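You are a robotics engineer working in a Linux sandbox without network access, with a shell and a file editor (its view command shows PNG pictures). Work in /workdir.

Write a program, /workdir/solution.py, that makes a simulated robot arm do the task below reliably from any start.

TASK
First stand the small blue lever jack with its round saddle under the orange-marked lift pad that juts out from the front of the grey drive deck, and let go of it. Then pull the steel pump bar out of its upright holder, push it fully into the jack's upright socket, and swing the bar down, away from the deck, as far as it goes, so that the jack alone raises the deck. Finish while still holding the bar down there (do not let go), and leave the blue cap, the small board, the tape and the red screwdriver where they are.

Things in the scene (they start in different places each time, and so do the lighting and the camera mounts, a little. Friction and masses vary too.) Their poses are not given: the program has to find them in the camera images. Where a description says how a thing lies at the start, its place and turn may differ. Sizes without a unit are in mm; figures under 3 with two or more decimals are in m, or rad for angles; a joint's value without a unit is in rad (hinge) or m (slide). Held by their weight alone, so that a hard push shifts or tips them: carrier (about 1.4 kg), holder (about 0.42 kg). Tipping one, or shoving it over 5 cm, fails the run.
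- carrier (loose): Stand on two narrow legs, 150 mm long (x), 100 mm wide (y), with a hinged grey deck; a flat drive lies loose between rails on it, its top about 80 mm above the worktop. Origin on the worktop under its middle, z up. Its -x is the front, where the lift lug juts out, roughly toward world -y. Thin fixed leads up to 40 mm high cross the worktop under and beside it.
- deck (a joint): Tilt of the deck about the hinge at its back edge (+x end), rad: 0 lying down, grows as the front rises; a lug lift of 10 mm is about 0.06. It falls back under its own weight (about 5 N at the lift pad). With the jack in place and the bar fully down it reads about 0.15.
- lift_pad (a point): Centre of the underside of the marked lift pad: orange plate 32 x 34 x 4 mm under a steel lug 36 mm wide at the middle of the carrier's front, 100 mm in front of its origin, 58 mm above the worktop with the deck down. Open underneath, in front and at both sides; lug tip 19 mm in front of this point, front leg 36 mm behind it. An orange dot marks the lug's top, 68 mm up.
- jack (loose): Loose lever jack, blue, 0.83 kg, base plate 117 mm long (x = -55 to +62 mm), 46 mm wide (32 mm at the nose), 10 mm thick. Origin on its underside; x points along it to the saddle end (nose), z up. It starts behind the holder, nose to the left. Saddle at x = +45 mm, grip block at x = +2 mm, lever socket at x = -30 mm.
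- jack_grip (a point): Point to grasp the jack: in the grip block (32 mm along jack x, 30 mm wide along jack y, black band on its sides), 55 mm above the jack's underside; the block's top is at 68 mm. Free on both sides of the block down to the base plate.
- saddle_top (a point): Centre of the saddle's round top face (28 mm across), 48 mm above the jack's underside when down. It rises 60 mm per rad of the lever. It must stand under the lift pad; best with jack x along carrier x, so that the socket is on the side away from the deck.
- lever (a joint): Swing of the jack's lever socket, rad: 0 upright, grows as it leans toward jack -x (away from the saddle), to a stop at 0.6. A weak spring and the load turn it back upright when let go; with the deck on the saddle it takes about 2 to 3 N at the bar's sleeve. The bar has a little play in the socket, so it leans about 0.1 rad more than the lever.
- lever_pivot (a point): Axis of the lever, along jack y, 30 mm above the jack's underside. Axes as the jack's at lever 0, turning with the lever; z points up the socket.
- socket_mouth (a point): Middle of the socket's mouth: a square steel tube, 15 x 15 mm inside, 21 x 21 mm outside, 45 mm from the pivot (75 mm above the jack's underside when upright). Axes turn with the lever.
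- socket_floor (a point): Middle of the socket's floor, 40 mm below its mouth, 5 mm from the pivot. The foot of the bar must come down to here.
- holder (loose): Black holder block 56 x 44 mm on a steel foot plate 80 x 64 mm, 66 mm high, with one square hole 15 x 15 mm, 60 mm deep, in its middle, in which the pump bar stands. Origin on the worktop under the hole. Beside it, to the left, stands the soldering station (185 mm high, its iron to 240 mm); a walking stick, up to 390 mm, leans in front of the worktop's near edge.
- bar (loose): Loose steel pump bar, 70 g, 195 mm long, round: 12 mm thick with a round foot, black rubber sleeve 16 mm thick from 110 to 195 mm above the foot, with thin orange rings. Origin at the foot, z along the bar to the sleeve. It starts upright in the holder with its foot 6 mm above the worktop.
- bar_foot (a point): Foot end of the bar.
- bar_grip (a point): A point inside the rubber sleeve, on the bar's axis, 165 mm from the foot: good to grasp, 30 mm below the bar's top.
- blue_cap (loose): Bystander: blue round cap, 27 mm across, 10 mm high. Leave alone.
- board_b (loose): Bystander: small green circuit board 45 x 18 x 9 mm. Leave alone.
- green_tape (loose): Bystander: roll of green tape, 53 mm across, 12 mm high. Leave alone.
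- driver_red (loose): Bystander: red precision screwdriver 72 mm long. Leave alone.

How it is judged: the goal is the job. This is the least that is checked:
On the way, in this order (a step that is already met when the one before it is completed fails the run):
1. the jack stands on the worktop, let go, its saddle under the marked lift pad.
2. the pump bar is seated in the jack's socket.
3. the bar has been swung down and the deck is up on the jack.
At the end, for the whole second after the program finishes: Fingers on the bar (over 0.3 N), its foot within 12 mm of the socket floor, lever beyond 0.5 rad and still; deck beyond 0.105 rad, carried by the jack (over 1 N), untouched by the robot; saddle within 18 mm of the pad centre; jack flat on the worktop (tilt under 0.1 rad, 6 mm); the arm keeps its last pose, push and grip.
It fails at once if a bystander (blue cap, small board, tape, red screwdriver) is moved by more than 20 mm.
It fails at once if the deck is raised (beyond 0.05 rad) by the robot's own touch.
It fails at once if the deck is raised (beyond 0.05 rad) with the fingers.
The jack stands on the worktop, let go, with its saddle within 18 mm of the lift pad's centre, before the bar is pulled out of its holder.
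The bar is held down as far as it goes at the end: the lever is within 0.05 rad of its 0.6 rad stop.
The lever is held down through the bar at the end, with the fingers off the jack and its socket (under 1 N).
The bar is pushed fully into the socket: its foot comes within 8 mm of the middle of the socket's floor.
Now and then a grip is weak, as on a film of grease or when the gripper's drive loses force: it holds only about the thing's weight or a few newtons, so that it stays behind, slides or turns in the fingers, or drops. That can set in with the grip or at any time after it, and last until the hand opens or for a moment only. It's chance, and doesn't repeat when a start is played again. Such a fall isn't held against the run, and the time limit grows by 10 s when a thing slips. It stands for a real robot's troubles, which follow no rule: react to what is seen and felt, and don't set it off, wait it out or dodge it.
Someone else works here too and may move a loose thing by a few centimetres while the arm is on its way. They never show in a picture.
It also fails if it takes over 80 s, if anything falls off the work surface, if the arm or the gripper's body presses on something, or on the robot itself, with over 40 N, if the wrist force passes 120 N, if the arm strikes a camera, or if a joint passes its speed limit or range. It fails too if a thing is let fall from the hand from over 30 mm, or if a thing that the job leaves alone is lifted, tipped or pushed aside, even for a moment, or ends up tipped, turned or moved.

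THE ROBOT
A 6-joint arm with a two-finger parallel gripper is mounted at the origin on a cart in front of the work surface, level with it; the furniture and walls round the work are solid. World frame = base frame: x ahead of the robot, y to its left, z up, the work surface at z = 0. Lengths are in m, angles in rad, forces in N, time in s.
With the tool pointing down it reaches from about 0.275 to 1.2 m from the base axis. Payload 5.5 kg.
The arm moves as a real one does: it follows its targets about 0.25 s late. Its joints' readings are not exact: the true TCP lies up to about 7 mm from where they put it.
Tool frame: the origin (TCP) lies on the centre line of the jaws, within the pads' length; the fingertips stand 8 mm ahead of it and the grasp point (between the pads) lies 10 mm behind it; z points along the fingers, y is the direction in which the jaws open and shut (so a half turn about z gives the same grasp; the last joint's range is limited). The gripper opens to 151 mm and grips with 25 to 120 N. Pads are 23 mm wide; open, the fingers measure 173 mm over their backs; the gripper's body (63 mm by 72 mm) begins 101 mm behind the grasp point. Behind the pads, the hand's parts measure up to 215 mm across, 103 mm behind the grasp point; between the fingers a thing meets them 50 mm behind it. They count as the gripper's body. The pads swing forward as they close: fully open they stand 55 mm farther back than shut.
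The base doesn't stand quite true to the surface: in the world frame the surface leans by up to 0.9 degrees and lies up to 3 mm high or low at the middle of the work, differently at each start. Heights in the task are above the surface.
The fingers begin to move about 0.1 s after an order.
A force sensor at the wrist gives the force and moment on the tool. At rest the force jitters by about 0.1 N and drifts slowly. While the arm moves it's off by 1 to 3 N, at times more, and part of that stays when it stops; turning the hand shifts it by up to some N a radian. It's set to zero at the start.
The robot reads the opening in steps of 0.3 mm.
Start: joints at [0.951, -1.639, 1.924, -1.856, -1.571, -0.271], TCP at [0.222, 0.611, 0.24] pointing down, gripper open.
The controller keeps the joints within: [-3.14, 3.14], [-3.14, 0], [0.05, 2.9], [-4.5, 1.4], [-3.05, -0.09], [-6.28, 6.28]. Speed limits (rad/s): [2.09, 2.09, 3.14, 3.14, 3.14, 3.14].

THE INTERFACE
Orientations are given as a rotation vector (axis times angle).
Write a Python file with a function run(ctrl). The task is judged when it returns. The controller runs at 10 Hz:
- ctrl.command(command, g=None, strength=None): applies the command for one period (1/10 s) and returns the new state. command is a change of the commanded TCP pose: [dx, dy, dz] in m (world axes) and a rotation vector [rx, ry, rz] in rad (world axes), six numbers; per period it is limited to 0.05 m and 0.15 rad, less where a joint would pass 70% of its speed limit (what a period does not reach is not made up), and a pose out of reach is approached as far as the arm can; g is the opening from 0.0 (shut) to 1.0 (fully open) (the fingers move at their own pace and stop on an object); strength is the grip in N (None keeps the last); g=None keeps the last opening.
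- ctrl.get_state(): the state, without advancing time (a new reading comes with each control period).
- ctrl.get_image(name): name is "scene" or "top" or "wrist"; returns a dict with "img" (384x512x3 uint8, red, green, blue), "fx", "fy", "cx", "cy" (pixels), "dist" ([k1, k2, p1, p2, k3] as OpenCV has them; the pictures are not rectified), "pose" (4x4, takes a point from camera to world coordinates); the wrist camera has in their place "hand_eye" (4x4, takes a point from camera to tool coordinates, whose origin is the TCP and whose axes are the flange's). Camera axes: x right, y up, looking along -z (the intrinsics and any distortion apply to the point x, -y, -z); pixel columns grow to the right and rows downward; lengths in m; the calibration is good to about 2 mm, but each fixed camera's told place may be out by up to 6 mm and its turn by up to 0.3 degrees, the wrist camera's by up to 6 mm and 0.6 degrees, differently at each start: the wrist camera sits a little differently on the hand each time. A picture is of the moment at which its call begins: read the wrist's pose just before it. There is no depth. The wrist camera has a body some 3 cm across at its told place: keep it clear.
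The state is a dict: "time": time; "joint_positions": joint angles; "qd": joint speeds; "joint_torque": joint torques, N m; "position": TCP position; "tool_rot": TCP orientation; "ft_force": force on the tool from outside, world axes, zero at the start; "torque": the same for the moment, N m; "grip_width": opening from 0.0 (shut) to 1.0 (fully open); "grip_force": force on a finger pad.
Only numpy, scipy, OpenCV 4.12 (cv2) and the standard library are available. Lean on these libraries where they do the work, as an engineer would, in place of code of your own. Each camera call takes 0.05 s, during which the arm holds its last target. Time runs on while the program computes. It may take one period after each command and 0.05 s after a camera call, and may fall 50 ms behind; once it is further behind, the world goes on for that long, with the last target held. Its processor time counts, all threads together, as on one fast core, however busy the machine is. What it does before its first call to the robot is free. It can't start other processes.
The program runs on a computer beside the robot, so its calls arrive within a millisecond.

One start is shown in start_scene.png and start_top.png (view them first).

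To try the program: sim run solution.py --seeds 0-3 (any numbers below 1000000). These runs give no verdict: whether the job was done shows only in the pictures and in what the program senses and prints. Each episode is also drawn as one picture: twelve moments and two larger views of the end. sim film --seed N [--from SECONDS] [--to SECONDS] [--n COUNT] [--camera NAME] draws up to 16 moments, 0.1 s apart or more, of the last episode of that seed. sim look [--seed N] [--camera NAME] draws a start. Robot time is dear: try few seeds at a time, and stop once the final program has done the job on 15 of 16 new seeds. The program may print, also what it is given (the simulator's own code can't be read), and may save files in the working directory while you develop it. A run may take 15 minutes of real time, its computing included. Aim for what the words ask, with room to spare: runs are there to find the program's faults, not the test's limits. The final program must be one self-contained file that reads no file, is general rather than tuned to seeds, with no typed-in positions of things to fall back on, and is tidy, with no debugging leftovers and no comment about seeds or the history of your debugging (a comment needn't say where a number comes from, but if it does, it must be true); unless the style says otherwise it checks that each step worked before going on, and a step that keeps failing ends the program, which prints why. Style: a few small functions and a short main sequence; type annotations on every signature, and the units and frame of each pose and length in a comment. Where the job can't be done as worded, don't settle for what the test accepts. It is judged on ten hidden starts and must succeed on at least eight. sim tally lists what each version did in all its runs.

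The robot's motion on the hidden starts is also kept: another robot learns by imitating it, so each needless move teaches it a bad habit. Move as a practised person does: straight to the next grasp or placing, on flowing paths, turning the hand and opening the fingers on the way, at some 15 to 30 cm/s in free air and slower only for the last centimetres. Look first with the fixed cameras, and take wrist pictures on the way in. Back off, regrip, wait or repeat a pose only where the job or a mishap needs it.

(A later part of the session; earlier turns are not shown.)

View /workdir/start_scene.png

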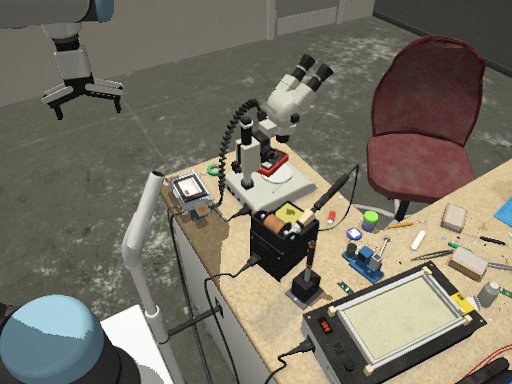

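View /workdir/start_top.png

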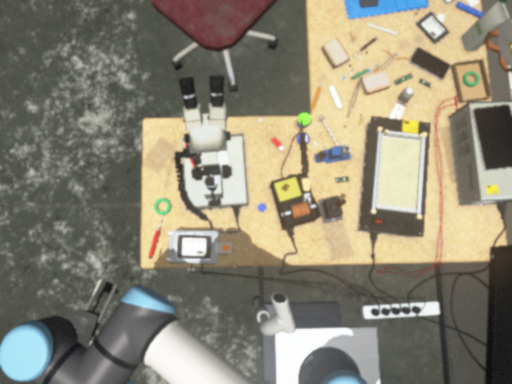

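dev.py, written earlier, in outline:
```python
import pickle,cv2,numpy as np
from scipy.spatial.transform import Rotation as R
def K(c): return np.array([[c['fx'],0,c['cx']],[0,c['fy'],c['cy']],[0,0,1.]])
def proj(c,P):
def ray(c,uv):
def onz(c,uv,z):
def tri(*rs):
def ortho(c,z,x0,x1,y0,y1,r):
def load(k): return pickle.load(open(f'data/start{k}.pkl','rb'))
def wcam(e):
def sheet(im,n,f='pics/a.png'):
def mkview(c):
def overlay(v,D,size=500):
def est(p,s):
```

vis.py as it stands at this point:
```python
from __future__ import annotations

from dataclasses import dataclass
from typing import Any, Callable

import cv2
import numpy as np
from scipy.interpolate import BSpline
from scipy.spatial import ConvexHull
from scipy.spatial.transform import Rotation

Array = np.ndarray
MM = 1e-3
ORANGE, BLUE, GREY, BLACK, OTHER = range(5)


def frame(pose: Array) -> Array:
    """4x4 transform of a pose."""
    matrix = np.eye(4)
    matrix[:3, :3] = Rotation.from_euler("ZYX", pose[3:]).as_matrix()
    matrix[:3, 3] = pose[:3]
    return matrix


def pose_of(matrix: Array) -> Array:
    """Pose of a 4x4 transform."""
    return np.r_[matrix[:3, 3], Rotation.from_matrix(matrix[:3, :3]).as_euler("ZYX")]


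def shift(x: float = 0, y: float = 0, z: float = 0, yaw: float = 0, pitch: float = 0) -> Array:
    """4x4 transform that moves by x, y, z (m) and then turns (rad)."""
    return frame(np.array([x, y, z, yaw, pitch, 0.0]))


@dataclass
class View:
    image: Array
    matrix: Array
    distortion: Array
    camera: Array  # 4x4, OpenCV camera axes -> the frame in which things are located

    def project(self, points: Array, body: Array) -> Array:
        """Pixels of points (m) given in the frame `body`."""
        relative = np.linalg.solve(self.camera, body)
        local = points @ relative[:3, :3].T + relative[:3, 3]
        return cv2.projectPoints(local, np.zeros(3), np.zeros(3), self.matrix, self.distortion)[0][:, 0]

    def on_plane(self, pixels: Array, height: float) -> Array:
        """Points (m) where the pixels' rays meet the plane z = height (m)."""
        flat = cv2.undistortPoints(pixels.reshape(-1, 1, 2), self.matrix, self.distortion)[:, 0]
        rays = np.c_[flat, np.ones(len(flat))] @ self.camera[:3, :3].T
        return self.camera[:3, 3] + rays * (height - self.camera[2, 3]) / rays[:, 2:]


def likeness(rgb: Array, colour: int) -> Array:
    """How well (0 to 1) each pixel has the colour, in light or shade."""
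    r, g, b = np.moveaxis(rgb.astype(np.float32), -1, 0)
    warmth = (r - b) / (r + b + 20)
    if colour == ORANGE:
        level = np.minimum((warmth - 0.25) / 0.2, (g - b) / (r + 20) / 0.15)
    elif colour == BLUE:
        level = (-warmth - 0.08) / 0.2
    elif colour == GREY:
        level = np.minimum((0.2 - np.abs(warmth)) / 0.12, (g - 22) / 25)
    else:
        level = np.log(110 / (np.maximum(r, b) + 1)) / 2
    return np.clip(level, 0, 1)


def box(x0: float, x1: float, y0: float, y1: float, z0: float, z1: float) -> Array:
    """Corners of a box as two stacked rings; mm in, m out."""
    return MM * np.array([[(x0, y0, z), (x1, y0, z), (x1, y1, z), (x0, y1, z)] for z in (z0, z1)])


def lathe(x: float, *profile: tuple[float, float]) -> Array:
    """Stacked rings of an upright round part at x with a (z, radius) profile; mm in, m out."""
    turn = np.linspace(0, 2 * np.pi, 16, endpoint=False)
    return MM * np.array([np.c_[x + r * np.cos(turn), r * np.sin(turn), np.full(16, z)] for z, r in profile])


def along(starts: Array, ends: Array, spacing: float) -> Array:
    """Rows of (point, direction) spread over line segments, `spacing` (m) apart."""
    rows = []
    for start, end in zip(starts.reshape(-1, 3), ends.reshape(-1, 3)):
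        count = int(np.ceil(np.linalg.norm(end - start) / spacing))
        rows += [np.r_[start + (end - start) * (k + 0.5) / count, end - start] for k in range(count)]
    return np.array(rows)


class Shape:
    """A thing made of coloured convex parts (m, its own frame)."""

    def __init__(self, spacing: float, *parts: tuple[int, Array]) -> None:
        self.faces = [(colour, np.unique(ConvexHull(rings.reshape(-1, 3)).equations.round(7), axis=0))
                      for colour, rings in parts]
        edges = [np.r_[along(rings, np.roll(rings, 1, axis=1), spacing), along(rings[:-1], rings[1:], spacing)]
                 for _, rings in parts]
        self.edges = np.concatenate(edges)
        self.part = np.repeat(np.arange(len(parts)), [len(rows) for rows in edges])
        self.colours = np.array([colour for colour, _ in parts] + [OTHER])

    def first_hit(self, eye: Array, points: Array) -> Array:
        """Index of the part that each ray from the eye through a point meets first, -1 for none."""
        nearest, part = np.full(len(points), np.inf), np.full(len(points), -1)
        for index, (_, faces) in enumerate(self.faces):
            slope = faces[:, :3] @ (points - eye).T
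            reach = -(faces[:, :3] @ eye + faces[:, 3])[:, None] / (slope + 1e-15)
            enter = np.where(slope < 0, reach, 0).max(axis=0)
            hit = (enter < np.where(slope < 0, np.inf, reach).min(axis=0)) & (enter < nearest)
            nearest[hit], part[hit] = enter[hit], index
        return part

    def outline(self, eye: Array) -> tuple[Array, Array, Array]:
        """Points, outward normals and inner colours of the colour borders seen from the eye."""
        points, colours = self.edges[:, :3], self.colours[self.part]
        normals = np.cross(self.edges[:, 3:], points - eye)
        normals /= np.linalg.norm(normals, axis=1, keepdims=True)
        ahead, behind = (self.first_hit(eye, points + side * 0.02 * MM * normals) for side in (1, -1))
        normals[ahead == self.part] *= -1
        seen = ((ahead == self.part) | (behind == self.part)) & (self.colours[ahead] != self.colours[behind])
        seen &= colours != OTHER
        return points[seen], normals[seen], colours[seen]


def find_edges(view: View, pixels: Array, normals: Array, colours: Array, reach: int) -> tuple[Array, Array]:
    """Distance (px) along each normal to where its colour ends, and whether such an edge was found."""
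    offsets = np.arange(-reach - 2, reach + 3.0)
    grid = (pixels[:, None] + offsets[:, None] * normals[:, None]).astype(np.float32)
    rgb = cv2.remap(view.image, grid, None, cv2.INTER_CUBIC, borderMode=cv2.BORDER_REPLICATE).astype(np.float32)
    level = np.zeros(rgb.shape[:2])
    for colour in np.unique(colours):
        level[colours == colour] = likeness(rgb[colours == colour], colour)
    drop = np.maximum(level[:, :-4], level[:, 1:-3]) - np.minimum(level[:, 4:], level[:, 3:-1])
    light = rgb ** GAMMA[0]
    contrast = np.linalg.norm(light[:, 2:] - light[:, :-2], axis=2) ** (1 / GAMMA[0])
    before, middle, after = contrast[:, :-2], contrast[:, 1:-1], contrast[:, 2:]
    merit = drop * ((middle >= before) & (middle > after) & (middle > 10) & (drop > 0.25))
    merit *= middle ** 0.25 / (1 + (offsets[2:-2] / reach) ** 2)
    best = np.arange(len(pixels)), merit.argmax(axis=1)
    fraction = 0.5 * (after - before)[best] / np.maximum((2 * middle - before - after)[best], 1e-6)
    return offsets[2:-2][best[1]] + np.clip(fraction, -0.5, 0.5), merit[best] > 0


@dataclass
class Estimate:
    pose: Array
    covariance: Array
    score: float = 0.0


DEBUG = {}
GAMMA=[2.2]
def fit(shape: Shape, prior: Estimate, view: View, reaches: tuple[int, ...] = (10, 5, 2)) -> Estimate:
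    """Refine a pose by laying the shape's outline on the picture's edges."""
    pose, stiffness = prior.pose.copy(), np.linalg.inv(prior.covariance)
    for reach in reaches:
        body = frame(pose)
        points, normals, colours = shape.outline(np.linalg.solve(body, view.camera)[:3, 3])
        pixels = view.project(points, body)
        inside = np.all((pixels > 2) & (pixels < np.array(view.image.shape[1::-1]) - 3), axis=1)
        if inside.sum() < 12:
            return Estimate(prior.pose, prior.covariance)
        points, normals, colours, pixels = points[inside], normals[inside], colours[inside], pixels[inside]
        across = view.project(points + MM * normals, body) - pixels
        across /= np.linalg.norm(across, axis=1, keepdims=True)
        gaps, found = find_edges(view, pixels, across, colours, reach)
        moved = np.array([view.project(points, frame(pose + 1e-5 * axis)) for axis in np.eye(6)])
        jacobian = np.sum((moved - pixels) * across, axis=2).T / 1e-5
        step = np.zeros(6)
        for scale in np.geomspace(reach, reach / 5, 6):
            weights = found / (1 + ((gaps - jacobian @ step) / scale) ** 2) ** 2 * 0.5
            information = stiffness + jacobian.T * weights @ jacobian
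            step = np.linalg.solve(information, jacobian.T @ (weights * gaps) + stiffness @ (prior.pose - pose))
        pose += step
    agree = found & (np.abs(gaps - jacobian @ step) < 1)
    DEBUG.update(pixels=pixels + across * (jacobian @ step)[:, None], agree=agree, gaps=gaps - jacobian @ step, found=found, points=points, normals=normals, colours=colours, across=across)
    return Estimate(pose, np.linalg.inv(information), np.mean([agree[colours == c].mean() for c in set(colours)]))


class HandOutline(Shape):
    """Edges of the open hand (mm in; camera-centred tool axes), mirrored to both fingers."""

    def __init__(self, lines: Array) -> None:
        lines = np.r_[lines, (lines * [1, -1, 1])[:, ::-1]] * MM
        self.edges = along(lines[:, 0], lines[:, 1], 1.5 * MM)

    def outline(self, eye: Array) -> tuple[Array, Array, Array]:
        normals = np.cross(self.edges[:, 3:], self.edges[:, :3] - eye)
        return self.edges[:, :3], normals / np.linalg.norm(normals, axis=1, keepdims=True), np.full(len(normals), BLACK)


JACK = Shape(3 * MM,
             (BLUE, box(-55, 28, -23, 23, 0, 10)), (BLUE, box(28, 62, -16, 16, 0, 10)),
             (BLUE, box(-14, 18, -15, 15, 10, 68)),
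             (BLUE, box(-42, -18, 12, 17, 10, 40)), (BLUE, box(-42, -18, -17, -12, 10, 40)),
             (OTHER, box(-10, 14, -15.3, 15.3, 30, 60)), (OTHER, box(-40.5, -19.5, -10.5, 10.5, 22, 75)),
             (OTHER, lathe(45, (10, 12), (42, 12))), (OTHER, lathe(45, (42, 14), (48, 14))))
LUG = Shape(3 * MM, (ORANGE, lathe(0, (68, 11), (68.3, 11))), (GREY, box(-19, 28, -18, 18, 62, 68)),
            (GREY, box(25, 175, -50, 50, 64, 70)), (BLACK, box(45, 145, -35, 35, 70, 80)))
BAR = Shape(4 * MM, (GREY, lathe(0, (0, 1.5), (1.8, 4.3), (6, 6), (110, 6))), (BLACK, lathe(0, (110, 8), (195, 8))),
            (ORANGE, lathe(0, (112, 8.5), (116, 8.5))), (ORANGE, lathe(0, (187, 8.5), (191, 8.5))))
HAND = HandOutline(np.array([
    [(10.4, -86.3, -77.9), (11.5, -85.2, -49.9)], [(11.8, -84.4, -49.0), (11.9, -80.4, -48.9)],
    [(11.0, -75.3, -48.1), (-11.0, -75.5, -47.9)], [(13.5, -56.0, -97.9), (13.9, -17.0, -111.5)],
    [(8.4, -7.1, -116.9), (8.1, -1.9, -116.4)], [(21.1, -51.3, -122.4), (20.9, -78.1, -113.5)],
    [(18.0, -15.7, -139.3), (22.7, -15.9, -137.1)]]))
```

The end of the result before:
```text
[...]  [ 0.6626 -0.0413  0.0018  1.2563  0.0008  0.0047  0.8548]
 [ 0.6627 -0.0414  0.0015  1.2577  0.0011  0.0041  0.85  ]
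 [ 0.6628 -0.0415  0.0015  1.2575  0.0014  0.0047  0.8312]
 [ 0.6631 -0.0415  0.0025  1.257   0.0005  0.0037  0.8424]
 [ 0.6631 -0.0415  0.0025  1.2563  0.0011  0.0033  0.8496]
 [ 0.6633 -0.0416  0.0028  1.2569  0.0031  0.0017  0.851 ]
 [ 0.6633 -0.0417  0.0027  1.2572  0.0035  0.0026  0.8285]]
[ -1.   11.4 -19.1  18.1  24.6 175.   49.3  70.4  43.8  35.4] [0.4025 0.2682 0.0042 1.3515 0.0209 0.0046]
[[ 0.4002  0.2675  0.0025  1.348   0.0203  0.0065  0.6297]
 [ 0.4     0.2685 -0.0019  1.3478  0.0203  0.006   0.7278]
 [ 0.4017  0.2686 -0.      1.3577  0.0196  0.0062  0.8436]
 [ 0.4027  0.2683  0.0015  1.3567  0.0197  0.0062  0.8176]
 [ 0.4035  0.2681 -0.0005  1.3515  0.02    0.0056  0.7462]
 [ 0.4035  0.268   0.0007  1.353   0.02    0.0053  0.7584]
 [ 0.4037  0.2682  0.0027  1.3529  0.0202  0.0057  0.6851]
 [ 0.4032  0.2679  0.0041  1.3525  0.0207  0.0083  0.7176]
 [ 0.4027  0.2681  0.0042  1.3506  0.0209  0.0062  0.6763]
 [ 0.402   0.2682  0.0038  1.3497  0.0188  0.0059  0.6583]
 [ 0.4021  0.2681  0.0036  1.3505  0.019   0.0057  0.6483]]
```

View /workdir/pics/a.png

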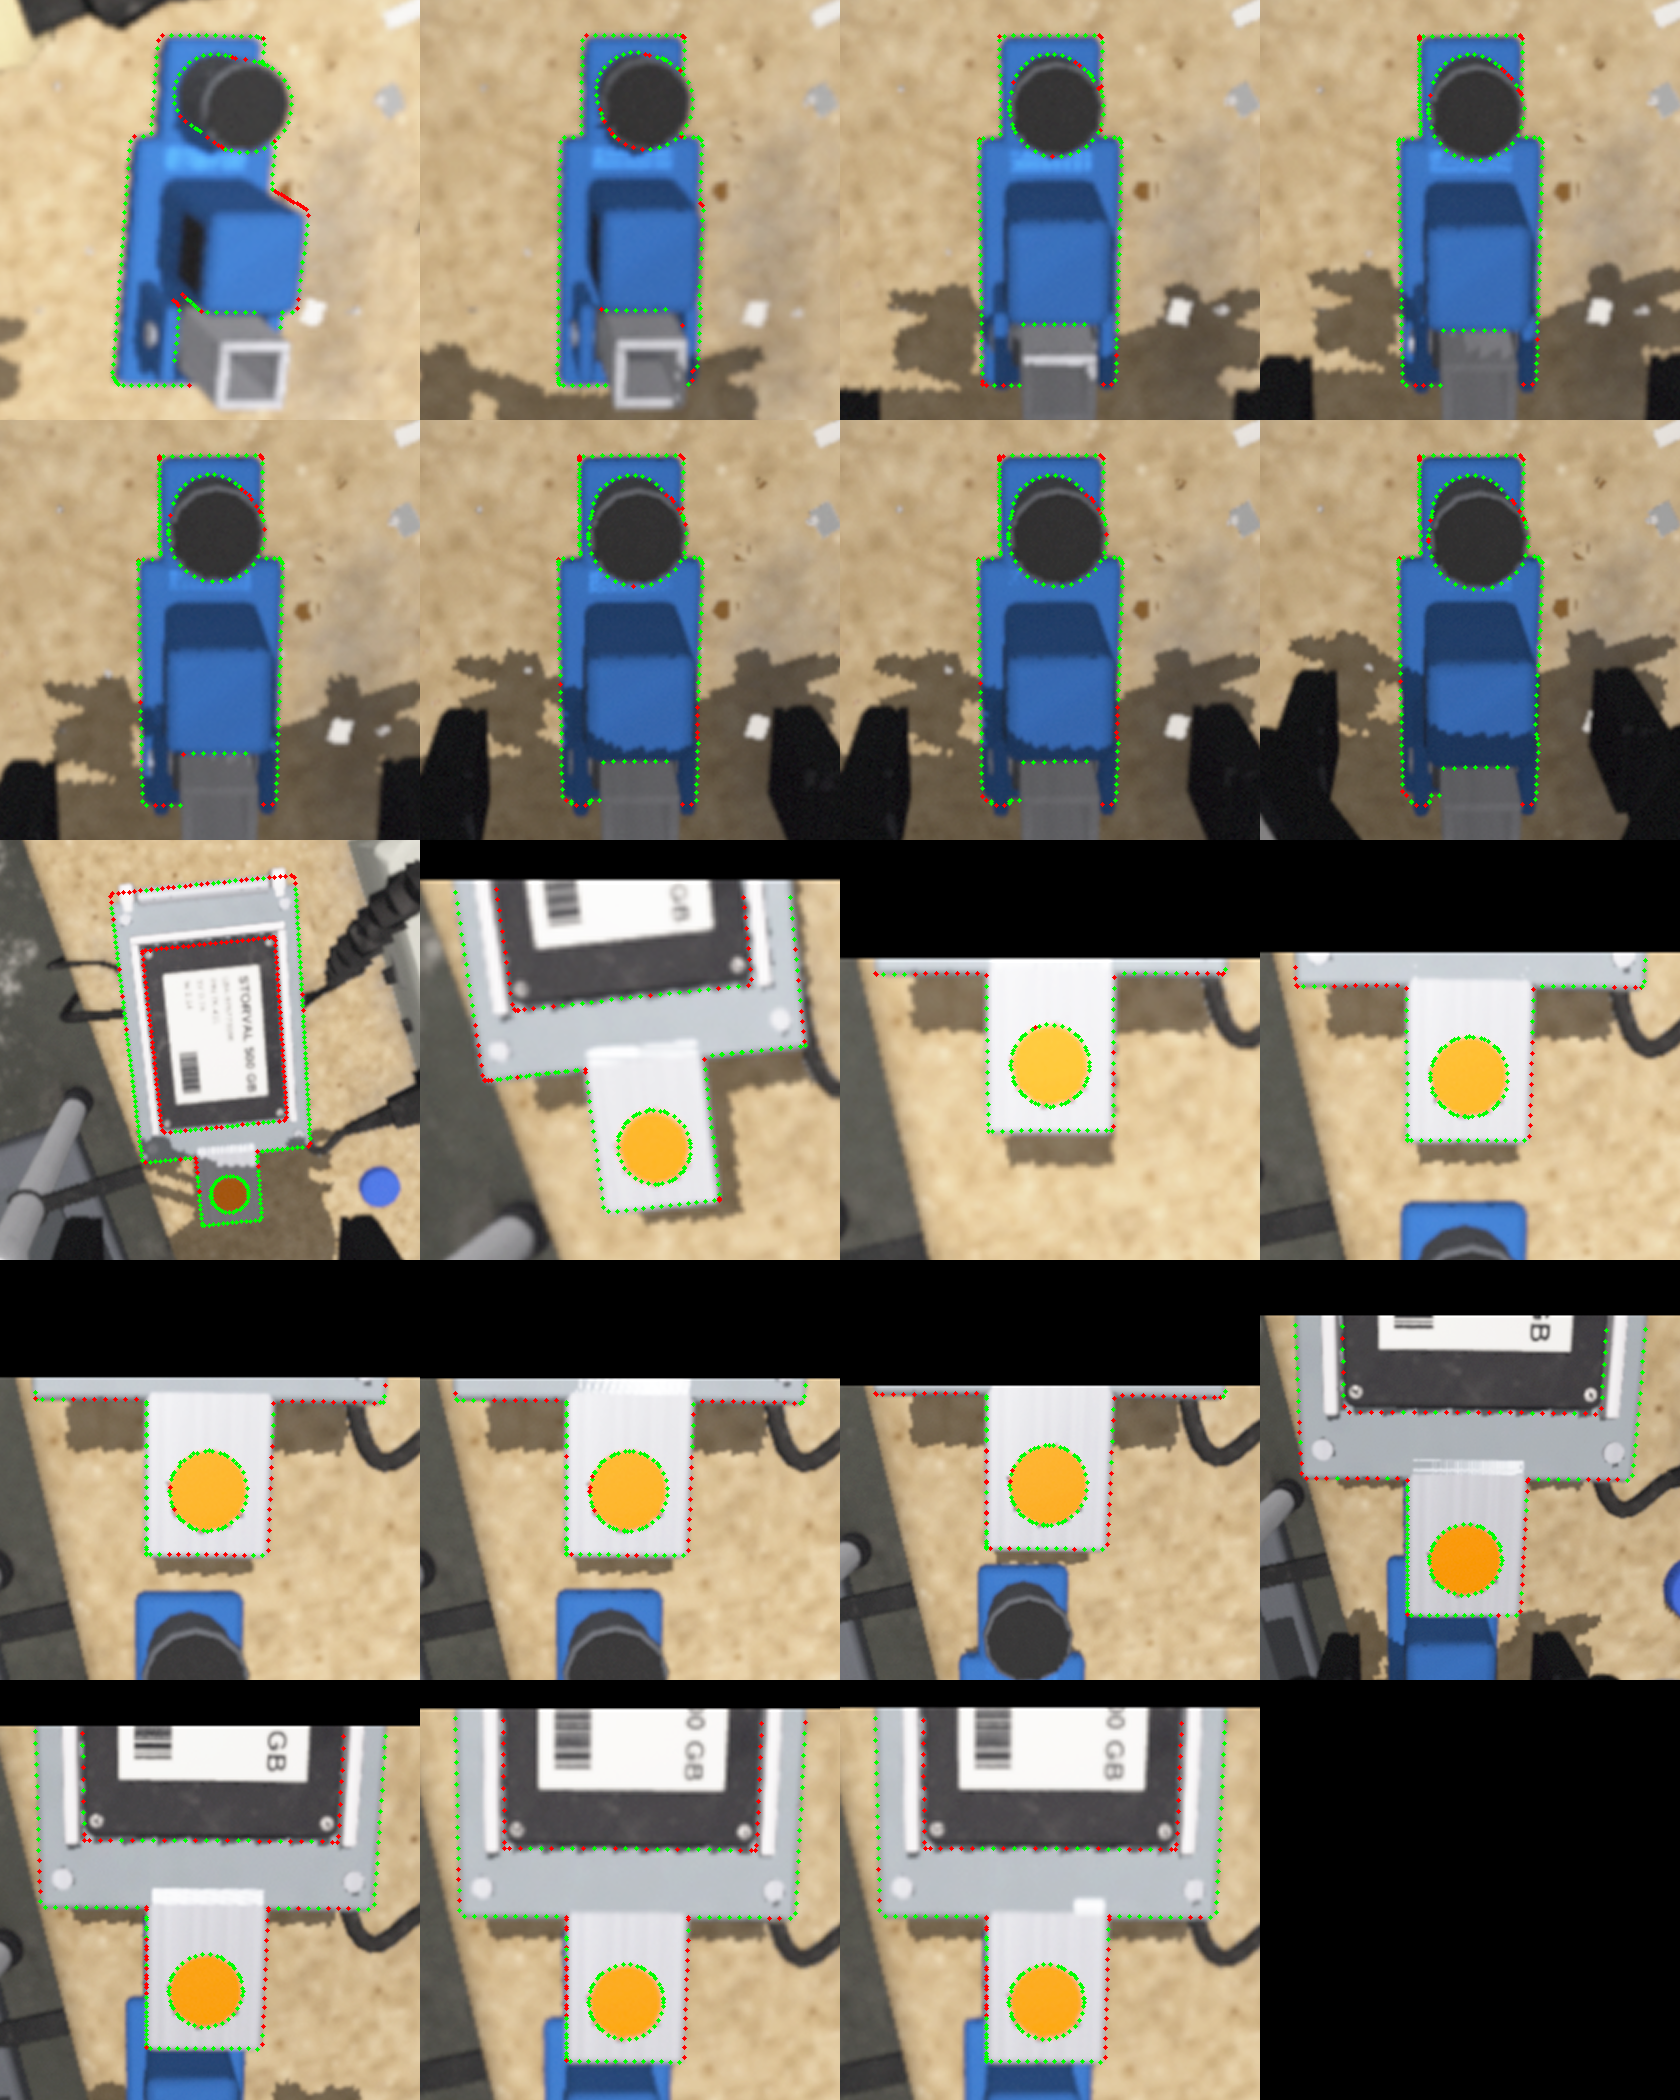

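```bash
cd /workdir; cp vis.py vis_old.py; cat > solution.py <<'E'
"""Stand the jack under the lift pad, seat the pump bar in its socket and swing the bar down.

A pose is (x, y, z, yaw, pitch, roll) in m and rad, and a frame is the same as a 4x4 matrix; both
are in the world unless said otherwise. The hand frame has its origin at the TCP, x toward the
wrist camera and z toward the wrist, so a hand that points straight down has no pitch or roll.
The jack's and the bar's frames are the task's; the pad's lies on the worktop under the lift pad.
"""
from __future__ import annotations

from dataclasses import dataclass
from typing import Any, Callable, Iterator

import cv2
import numpy as np
from scipy.interpolate import make_interp_spline, BSpline
from scipy.spatial import ConvexHull
from scipy.spatial.transform import Rotation

Array = np.ndarray
MM = 1e-3  # m
PERIOD = 0.1  # s
FLIP = np.diag([1.0, -1.0, -1.0, 1.0])  # half turn about x: tool <-> hand, told <-> OpenCV camera axes
ORANGE, BLUE, GREY, BLACK, OTHER = range(5)


class Mishap(Exception):
    """A step did not work out; the message says why."""


def frame(pose: Array) -> Array:
    """4x4 frame of a pose."""
    matrix = np.eye(4)
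    matrix[:3, :3] = Rotation.from_euler("ZYX", pose[3:]).as_matrix()
    matrix[:3, 3] = pose[:3]
    return matrix


def pose_of(matrix: Array) -> Array:
    """Pose of a 4x4 frame."""
    return np.r_[matrix[:3, 3], Rotation.from_matrix(matrix[:3, :3]).as_euler("ZYX")]


def shift(x: float = 0, y: float = 0, z: float = 0, yaw: float = 0, pitch: float = 0) -> Array:
    """4x4 transform that moves by x, y, z (m) and then turns (rad)."""
    return frame(np.array([x, y, z, yaw, pitch, 0.0]))


# ---------------------------------------------------------------- shapes

def box(x0: float, x1: float, y0: float, y1: float, z0: float, z1: float) -> Array:
    """Corners of a box as two stacked rings, in the thing's frame; mm in, m out."""
    return MM * np.array([[(x0, y0, z), (x1, y0, z), (x1, y1, z), (x0, y1, z)] for z in (z0, z1)])


def lathe(x: float, *profile: tuple[float, float]) -> Array:
    """Stacked rings of an upright round part at x with a (z, radius) profile; mm in, m out."""
    turn = np.linspace(0, 2 * np.pi, 16, endpoint=False)
    return MM * np.array([np.c_[x + r * np.cos(turn), r * np.sin(turn), np.full(16, z)] for z, r in profile])


def along(starts: Array, ends: Array, spacing: float) -> Array:
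    """Rows of (point, direction) spread over line segments, `spacing` (m) apart."""
    rows = []
    for start, end in zip(starts.reshape(-1, 3), ends.reshape(-1, 3)):
        count = int(np.ceil(np.linalg.norm(end - start) / spacing))
        rows += [np.r_[start + (end - start) * (k + 0.5) / count, end - start] for k in range(count)]
    return np.array(rows)


class Shape:
    """A thing as coloured convex parts (m, its own frame). Parts of colour OTHER only hide others."""

    def __init__(self, *parts: tuple[int, Array]) -> None:
        self.faces = [np.unique(ConvexHull(rings.reshape(-1, 3)).equations.round(7), axis=0) for _, rings in parts]
        self.colours = np.array([colour for colour, _ in parts] + [OTHER])
        edges = [np.r_[along(rings, np.roll(rings, 1, axis=1), 3 * MM), along(rings[:-1], rings[1:], 4 * MM)]
                 for _, rings in parts]
        part = np.repeat(np.arange(len(parts)), [len(rows) for rows in edges])
        coloured = self.colours[part] != OTHER
        self.edges, self.part = np.concatenate(edges)[coloured], part[coloured]

    def first_hit(self, eye: Array, points: Array) -> Array:
        """Index of the part that each ray from the eye through a point meets first, -1 for none."""
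        nearest, part = np.full(len(points), np.inf), np.full(len(points), -1)
        for index, faces in enumerate(self.faces):
            slope = faces[:, :3] @ (points - eye).T
            reach = -(faces[:, :3] @ eye + faces[:, 3])[:, None] / (slope + 1e-15)
            enter = np.where(slope < 0, reach, 0).max(axis=0)
            hit = (enter < np.where(slope < 0, np.inf, reach).min(axis=0)) & (enter < nearest)
            nearest[hit], part[hit] = enter[hit], index
        return part

    def outline(self, eye: Array) -> tuple[Array, Array, Array]:
        """Points, outward normals and inner colours of the colour borders seen from the eye (m, own frame)."""
        points = self.edges[:, :3]
        normals = np.cross(self.edges[:, 3:], points - eye)
        normals /= np.linalg.norm(normals, axis=1, keepdims=True)
        ahead, behind = (self.first_hit(eye, points + side * 0.02 * MM * normals) for side in (1, -1))
        normals[ahead == self.part] *= -1
        seen = ((ahead == self.part) | (behind == self.part)) & (self.colours[ahead] != self.colours[behind])
        return points[seen], normals[seen], self.colours[self.part[seen]]


class Silhouette(Shape):
    """Black borders of the open hand, given for one finger as lines (mm, tool frame) and mirrored."""

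    def __init__(self, lines: Array, origin: Array) -> None:
        both = np.r_[lines, (lines * [1, -1, 1])[:, ::-1]] * MM - origin
        self.edges = along(both[:, 0], both[:, 1], 1.5 * MM)

    def outline(self, eye: Array) -> tuple[Array, Array, Array]:
        normals = np.cross(self.edges[:, 3:], self.edges[:, :3] - eye)
        normals /= np.linalg.norm(normals, axis=1, keepdims=True)
        return self.edges[:, :3], normals, np.full(len(normals), BLACK)


OPEN_HAND = np.array([  # mm, tool frame
    [(10.4, -86.3, -77.9), (11.5, -85.2, -49.9)], [(11.8, -84.4, -49.0), (11.9, -80.4, -48.9)],
    [(11.0, -75.3, -48.1), (-11.0, -75.5, -47.9)], [(13.5, -56.0, -97.9), (13.9, -17.0, -111.5)],
    [(8.4, -7.1, -116.9), (8.1, -1.9, -116.4)], [(21.1, -51.3, -122.4), (20.9, -78.1, -113.5)],
    [(18.0, -15.7, -139.3), (22.7, -15.9, -137.1)]])
JACK_PARTS = (
    (BLUE, box(-55, 29, -23, 23, 0, 10)), (BLUE, box(29, 62, -16, 16, 0, 10)), (BLUE, box(-14, 18, -15, 15, 10, 68)),
    (BLUE, box(-44, -18, 14, 19, 10, 42)), (BLUE, box(-44, -18, -19, -14, 10, 42)),
    (OTHER, box(-10, 14, -15.1, 15.1, 35, 60)), (GREY, box(-40.5, -19.5, -10.5, 10.5, 22, 75)),
    (BLACK, lathe(45, (10, 12.4), (37, 12.4))), (BLACK, lathe(45, (37, 13.8), (48, 13.8))))
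BAR_PARTS = (
    (GREY, lathe(0, (0, 1.5), (1.8, 4.3), (6, 6), (110, 6))), (BLACK, lathe(0, (110, 8), (195, 8))),
    (ORANGE, lathe(0, (112, 8.5), (116, 8.5))), (ORANGE, lathe(0, (187, 8.5), (191, 8.5))))
JACK = Shape(*JACK_PARTS)
PLACED_JACK = Shape(*JACK_PARTS, (OTHER, box(24, 200, -24, 24, 48, 68)))
PAD = Shape((ORANGE, lathe(-0.5, (68, 11.2), (68.3, 11.2))), (GREY, box(-19, 28, -18, 18, 62, 68)),
            (GREY, box(25, 175, -49.5, 49.5, 64, 70)))
STANDING_BAR = Shape(*BAR_PARTS, (OTHER, box(-8, 8, -8, 8, -1, 60)))
HELD_BAR = Shape(*BAR_PARTS, (OTHER, box(-12, 12, -12, 12, 145, 200)))


# ---------------------------------------------------------------- vision

@dataclass
class View:
    """A picture with its calibration; `camera` is its frame (OpenCV axes) in the world or the hand."""
    shot: dict[str, Any]
    camera: Array

    @property
    def lens(self) -> tuple[Array, Array]:
        shot = self.shot
        return np.array([[shot["fx"], 0, shot["cx"]], [0, shot["fy"], shot["cy"]], [0, 0, 1]]), np.array(shot["dist"])

    def project(self, points: Array, body: Array) -> Array:
        """Pixels of points (m) given in the frame `body`."""
        relative = np.linalg.solve(self.camera, body)
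        local = points @ relative[:3, :3].T + relative[:3, 3]
        return cv2.projectPoints(local, np.zeros(3), np.zeros(3), *self.lens)[0][:, 0]

    def on_plane(self, pixel: Array, height: float) -> Array:
        """Point (m) where a pixel's ray meets the plane z = height (m)."""
        ray = self.camera[:3, :3] @ np.r_[cv2.undistortPoints(pixel.reshape(1, 1, 2), *self.lens).ravel(), 1]
        return self.camera[:3, 3] + ray * (height - self.camera[2, 3]) / ray[2]


@dataclass
class Estimate:
    """A pose, its covariance, and the share of the outline that the picture bore out."""
    pose: Array
    covariance: Array
    score: float = 0.0

    @property
    def frame(self) -> Array:
        return frame(self.pose)

    def loosened(self, metres: float, radians: float) -> Estimate:
        return Estimate(self.pose, self.covariance + np.diag([metres ** 2] * 3 + [radians ** 2] * 3))


def guess(pose: Array, *sigmas: float) -> Estimate:
    """An estimate from a pose and its six standard deviations (m, rad)."""
    return Estimate(pose, np.diag(np.square(sigmas)))


def likeness(rgb: Array, colour: int) -> Array:
    """How well (0 to 1) each pixel has the colour, in light or shade."""
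    r, g, b = np.moveaxis(rgb.astype(np.float32), -1, 0)
    warmth = (r - b) / (r + b + 20)
    if colour == ORANGE:
        level = np.minimum((warmth - 0.25) / 0.2, (g - b) / (r + 20) / 0.15)
    elif colour == BLUE:
        level = (-warmth - 0.08) / 0.2
    elif colour == GREY:
        level = np.minimum((0.2 - np.abs(warmth)) / 0.12, (g - 22) / 25)
    else:
        level = np.log(110 / (np.maximum(r, b) + 1)) / 2
    return np.clip(level, 0, 1)


def find_edges(image: Array, pixels: Array, normals: Array, colours: Array, reach: int) -> tuple[Array, Array]:
    """Distance (px) along each normal to where its colour ends, and whether such an edge was found."""
    offsets = np.arange(-reach - 2, reach + 3.0)
    grid = (pixels[:, None] + offsets[:, None] * normals[:, None]).astype(np.float32)
    rgb = cv2.remap(image, grid, None, cv2.INTER_CUBIC, borderMode=cv2.BORDER_REPLICATE).astype(np.float32)
    level = np.zeros(rgb.shape[:2])
    for colour in np.unique(colours):
        level[colours == colour] = likeness(rgb[colours == colour], colour)
    drop = np.maximum(level[:, :-4], level[:, 1:-3]) - np.minimum(level[:, 4:], level[:, 3:-1])
    contrast = np.linalg.norm(rgb[:, 2:] - rgb[:, :-2], axis=2)
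    before, middle, after = contrast[:, :-2], contrast[:, 1:-1], contrast[:, 2:]
    merit = drop * ((middle >= before) & (middle > after) & (middle > 10) & (drop > 0.25))
    merit *= middle ** 0.25 / (1 + (offsets[2:-2] / reach) ** 2)
    best = np.arange(len(pixels)), merit.argmax(axis=1)
    fraction = 0.5 * (after - before)[best] / np.maximum((2 * middle - before - after)[best], 1e-6)
    return offsets[2:-2][best[1]] + np.clip(fraction, -0.5, 0.5), merit[best] > 0


def fit(shape: Shape, prior: Estimate, view: View, reaches: tuple[int, ...] = (10, 5, 3)) -> Estimate:
    """Refine a pose by laying the shape's outline on the picture's edges, searched `reaches` (px) away."""
    pose, stiffness, image = prior.pose.copy(), np.linalg.inv(prior.covariance), view.shot["img"]
    for reach in reaches:
        body = frame(pose)
        points, normals, colours = shape.outline(np.linalg.solve(body, view.camera)[:3, 3])
        if len(points) < 20:
            return Estimate(prior.pose, prior.covariance)
        pixels = view.project(points, body)
        inside = np.all((pixels > 2) & (pixels < np.array(image.shape[1::-1]) - 3), axis=1)
        if inside.mean() < 0.2:
            return Estimate(prior.pose, prior.covariance)
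        points, normals, colours, pixels = points[inside], normals[inside], colours[inside], pixels[inside]
        across = view.project(points + MM * normals, body) - pixels
        across /= np.linalg.norm(across, axis=1, keepdims=True)
        gaps, found = find_edges(image, pixels, across, colours, reach)
        moved = np.array([view.project(points, frame(pose + 1e-5 * axis)) for axis in np.eye(6)])
        jacobian = np.sum((moved - pixels) * across, axis=2).T / 1e-5
        step = np.zeros(6)
        for scale in np.geomspace(reach, reach / 4, 6):
            weights = 0.5 * found / (1 + ((gaps - jacobian @ step) / scale) ** 2) ** 2
            information = stiffness + jacobian.T * weights @ jacobian
            step = np.linalg.solve(information, jacobian.T @ (weights * gaps) + stiffness @ (prior.pose - pose))
        pose += step
    agree = found & (np.abs(gaps - jacobian @ step) < 1)
    shares = [agree[colours == colour].sum() / (np.sum(colours == colour) + 2) for colour in set(colours)]
    return Estimate(pose, np.linalg.inv(information), np.mean(shares))


@dataclass
class Kind:
    """How to pick a thing out: by a patch of colour whose middle is near `spot` (m, its own frame)."""
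    name: str
    shape: Shape
    colour: int
    spot: tuple[float, float, float]
    area: tuple[float, float]  # least and most that the patch shows, mm^2
    yaw_sigma: float  # rad
    lean_sigma: float  # rad


A_JACK = Kind("jack", JACK, BLUE, (-0.002, 0, 0.03), (1500, 9000), 0.3, 0.01)
A_PAD = Kind("lift pad", PAD, ORANGE, (0, 0, 0.068), (120, 700), 0.2, 0.01)
A_BAR = Kind("bar", STANDING_BAR, ORANGE, (0, 0, 0.114), (15, 250), 0.001, 0.03)


def search(kind: Kind, view: View, near: Array, radius: float) -> Estimate:
    """Best fit to the patches of the kind's colour within `radius` (m) of the pose `near`, at its height."""
    mask = (likeness(view.shot["img"], kind.colour) > 0.6).astype(np.uint8)
    _, _, stats, centres = cv2.connectedComponentsWithStats(mask)
    best = guess(near, *[radius] * 6)
    for pixels, centre in zip(stats[1:, cv2.CC_STAT_AREA], centres[1:]):
        point = view.on_plane(centre, near[2] + kind.spot[2])
        area = pixels * (np.linalg.norm(point - view.camera[:3, 3]) / view.shot["fx"] / MM) ** 2
        pose = near + np.r_[point - (frame(near) @ [*kind.spot, 1])[:3], 0, 0, 0]
        if kind.area[0] < area < kind.area[1] and np.linalg.norm(pose[:2] - near[:2]) < radius:
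            prior = guess(pose, 0.015, 0.015, 0.005, kind.yaw_sigma, kind.lean_sigma, kind.lean_sigma)
            reach = int(np.clip(0.02 * view.shot["fx"] / np.linalg.norm(point - view.camera[:3, 3]), 4, 24))
            found = fit(kind.shape, prior, view, (reach, reach, reach // 2, 3))
            best = max(best, found, key=lambda estimate: estimate.score)
    return best
E
cat >> dev.py <<'E'
def sview(c):
    import solution as S
    return S.View(c,c['pose']@F4)
def draw(shape,e,v,size=300):
    B=e.frame;p,n,c=shape.outline(np.linalg.solve(B,v.camera)[:3,3])
    class V:image=v.shot['img']
    px=v.project(p,B);k=np.all((px>-20)&(px<[532,404]),axis=1)
    if k.sum()<3:return cv2.resize(V.image,(size,size))
    o=overlay(V,dict(pixels=px[k],agree=np.ones(k.sum())),size);cv2.putText(o,f'{e.score:.2f}',(3,15),0,.5,(255,0,255),2);return o
E
cat > t1.py <<'E'
from dev import *;import solution as S,time
ims=[]
for k in range(32):
    d=load(k);out=[]
    for kind,cam,z in((S.A_JACK,'top',0),(S.A_JACK,'scene',0),(S.A_PAD,'top',0),(S.A_PAD,'scene',0),(S.A_BAR,'scene',.006)):
        v=sview(d[cam]);t=time.process_time();e=S.search(kind,v,np.array([.55,.15,z,1.57,0,0]),.35);t=time.process_time()-t
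        out.append(f'{e.pose[0]:.3f} {e.pose[1]:6.3f} {e.pose[3]:.2f} s{e.score:.2f} {t:.2f}');ims.append(draw(kind.shape,e,v,120))
    print(k,' | '.join(out))
sheet(ims,15)
E
OMP_NUM_THREADS=1 python3 t1.py
```

View /workdir/pics/a.png

```text
0 0.664 -0.041 1.28 s0.58 0.04 | 0.550  0.150 1.57 s0.00 0.01 | 0.404  0.271 1.35 s0.82 0.05 | 0.402  0.280 1.35 s0.78 0.05 | 0.451 -0.040 1.57 s0.39 0.11
1 0.659 -0.038 1.72 s0.55 0.03 | 0.659 -0.031 1.68 s0.79 0.04 | 0.597  0.122 1.71 s0.20 0.03 | 0.399  0.295 1.55 s0.76 0.05 | 0.450 -0.055 1.57 s0.47 0.10
2 0.705 -0.055 1.51 s0.58 0.03 | 0.695 -0.052 1.46 s0.65 0.04 | 0.401  0.300 1.47 s0.85 0.03 | 0.394  0.307 1.46 s0.75 0.08 | 0.435 -0.031 1.57 s0.46 0.10
3 0.669 -0.001 1.48 s0.52 0.04 | 0.676 -0.011 1.45 s0.72 0.04 | 0.407  0.265 1.35 s0.88 0.03 | 0.414  0.261 1.36 s0.79 0.07 | 0.486 -0.045 1.57 s0.52 0.14
4 0.661 -0.034 1.72 s0.59 0.03 | 0.667 -0.033 1.70 s0.52 0.03 | 0.866  0.008 1.58 s0.31 0.05 | 0.407  0.264 1.33 s0.76 0.04 | 0.427 -0.029 1.57 s0.50 0.10
5 0.665 -0.050 1.58 s0.47 0.04 | 0.668 -0.052 1.54 s0.77 0.04 | 0.597  0.126 1.71 s0.19 0.03 | 0.410  0.320 1.51 s0.79 0.07 | 0.435 -0.045 1.57 s0.49 0.12
6 0.550  0.150 1.57 s0.00 0.02 | 0.670 -0.021 1.63 s0.55 0.04 | 0.550  0.150 1.57 s0.00 0.01 | 0.403  0.317 1.46 s0.80 0.03 | 0.452 -0.028 1.57 s0.37 0.08
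7 0.710 -0.039 1.68 s0.63 0.04 | 0.704 -0.040 1.65 s0.59 0.03 | 0.404  0.274 1.39 s0.87 0.05 | 0.401  0.278 1.40 s0.75 0.05 | 0.490 -0.068 1.57 s0.56 0.09
8 0.707 -0.048 2.00 s0.55 0.04 | 0.550  0.150 1.57 s0.00 0.01 | 0.606  0.128 1.72 s0.22 0.02 | 0.392  0.301 1.46 s0.76 0.06 | 0.485 -0.062 1.57 s0.48 0.12
9 0.675 -0.028 1.47 s0.57 0.03 | 0.679 -0.027 1.43 s0.75 0.03 | 0.386  0.275 1.30 s0.76 0.06 | 0.387  0.273 1.31 s0.77 0.04 | 0.431 -0.043 1.57 s0.43 0.10
10 0.665 -0.049 1.53 s0.57 0.04 | 0.669 -0.050 1.49 s0.50 0.03 | 0.407  0.304 1.41 s0.75 0.05 | 0.413  0.317 1.42 s0.77 0.04 | 0.475 -0.052 1.57 s0.52 0.08
11 0.634 -0.044 1.51 s0.52 0.03 | 0.628 -0.040 1.49 s0.79 0.04 | 0.608  0.130 1.73 s0.21 0.03 | 0.417  0.311 1.59 s0.76 0.05 | 0.443 -0.048 1.57 s0.49 0.12
12 0.647 -0.041 1.58 s0.51 0.03 | 0.550  0.150 1.57 s0.00 0.01 | 0.550  0.150 1.57 s0.00 0.01 | 0.415  0.309 1.55 s0.80 0.03 | 0.434 -0.052 1.57 s0.48 0.12
13 0.697 -0.028 1.60 s0.50 0.04 | 0.699 -0.026 1.58 s0.50 0.03 | 0.415  0.307 1.59 s0.84 0.05 | 0.416  0.311 1.60 s0.78 0.03 | 0.523 -0.032 1.57 s0.42 0.14
14 0.680 -0.053 1.89 s0.51 0.04 | 0.685 -0.056 1.86 s0.78 0.07 | 0.586  0.125 1.62 s0.36 0.04 | 0.402  0.303 1.47 s0.76 0.08 | 0.433 -0.032 1.57 s0.48 0.12
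15 0.673 -0.036 1.65 s0.35 0.04 | 0.669 -0.034 1.64 s0.84 0.04 | 0.412  0.311 1.57 s0.88 0.03 | 0.408  0.314 1.55 s0.75 0.07 | 0.449 -0.056 1.57 s0.51 0.12
16 0.550  0.150 1.57 s0.00 0.01 | 0.667 -0.059 1.87 s0.72 0.05 | 0.550  0.150 1.57 s0.00 0.01 | 0.403  0.317 1.45 s0.77 0.07 | 0.423 -0.012 1.57 s0.52 0.12
17 0.550  0.150 1.57 s0.00 0.01 | 0.689 -0.053 1.66 s0.62 0.03 | 0.402  0.298 1.41 s0.90 0.05 | 0.409  0.303 1.41 s0.78 0.05 | 0.453 -0.048 1.57 s0.53 0.22
18 0.666 -0.041 1.78 s0.60 0.04 | 0.673 -0.029 1.75 s0.85 0.04 | 0.402  0.298 1.51 s0.75 0.05 | 0.411  0.313 1.51 s0.77 0.05 | 0.468 -0.044 1.57 s0.51 0.12
19 0.693 -0.055 1.69 s0.55 0.04 | 0.550  0.150 1.57 s0.00 0.01 | 0.401  0.312 1.45 s0.81 0.05 | 0.403  0.309 1.47 s0.79 0.04 | 0.464 -0.055 1.57 s0.64 0.13
20 0.613 -0.047 1.71 s0.58 0.04 | 0.602 -0.056 1.68 s0.70 0.04 | 0.602  0.134 1.72 s0.21 0.03 | 0.401  0.308 1.57 s0.74 0.05 | 0.456 -0.048 1.57 s0.57 0.15
21 0.550  0.150 1.57 s0.00 0.01 | 0.664 -0.057 1.34 s0.68 0.04 | 0.400  0.297 1.53 s0.64 0.05 | 0.405  0.306 1.53 s0.75 0.03 | 0.436 -0.048 1.57 s0.53 0.12
22 0.702 -0.011 1.65 s0.38 0.04 | 0.703 -0.009 1.61 s0.79 0.04 | 0.418  0.263 1.45 s0.81 0.02 | 0.418  0.271 1.44 s0.83 0.06 | 0.576 -0.018 1.57 s0.68 0.17
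23 0.685 -0.046 1.39 s0.59 0.05 | 0.688 -0.034 1.36 s0.55 0.04 | 0.399  0.300 1.38 s0.82 0.04 | 0.397  0.309 1.38 s0.79 0.03 | 0.421 -0.031 1.57 s0.45 0.18
24 0.669 -0.034 1.61 s0.51 0.05 | 0.550  0.150 1.57 s0.00 0.01 | 0.597  0.124 1.70 s0.22 0.03 | 0.403  0.299 1.56 s0.77 0.06 | 0.478 -0.046 1.57 s0.48 0.15
25 0.659 -0.008 1.45 s0.46 0.05 | 0.661 -0.015 1.41 s0.80 0.07 | 0.386  0.315 1.46 s0.83 0.08 | 0.388  0.309 1.45 s0.79 0.07 | 0.542 -0.026 1.57 s0.62 0.13
26 0.550  0.150 1.57 s0.00 0.01 | 0.677 -0.062 1.76 s0.72 0.03 | 0.396  0.286 1.52 s0.78 0.08 | 0.399  0.287 1.50 s0.81 0.05 | 0.500 -0.056 1.57 s0.63 0.14
27 0.680 -0.014 1.61 s0.34 0.04 | 0.683 -0.012 1.60 s0.75 0.08 | 0.381  0.313 1.59 s0.55 0.07 | 0.382  0.314 1.60 s0.73 0.08 | 0.564 -0.018 1.57 s0.64 0.15
28 0.653 -0.032 1.39 s0.58 0.03 | 0.650 -0.024 1.35 s0.82 0.04 | 0.408  0.302 1.55 s0.76 0.06 | 0.407  0.313 1.54 s0.80 0.06 | 0.515 -0.059 1.57 s0.72 0.17
29 0.698  0.003 1.98 s0.52 0.04 | 0.550  0.150 1.57 s0.00 0.02 | 0.408  0.306 1.56 s0.69 0.06 | 0.407  0.309 1.55 s0.75 0.04 | 0.549 -0.045 1.57 s0.42 0.09
30 0.646 -0.048 1.82 s0.50 0.04 | 0.659 -0.051 1.81 s0.73 0.03 | 0.388  0.303 1.40 s0.59 0.03 | 0.399  0.302 1.43 s0.80 0.05 | 0.495 -0.024 1.57 s0.52 0.12
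31 0.679 -0.038 1.65 s0.60 0.04 | 0.690 -0.032 1.61 s0.80 0.03 | 0.398  0.298 1.55 s0.62 0.07 | 0.408  0.305 1.53 s0.76 0.04 | 0.495 -0.052 1.57 s0.71 0.12
```

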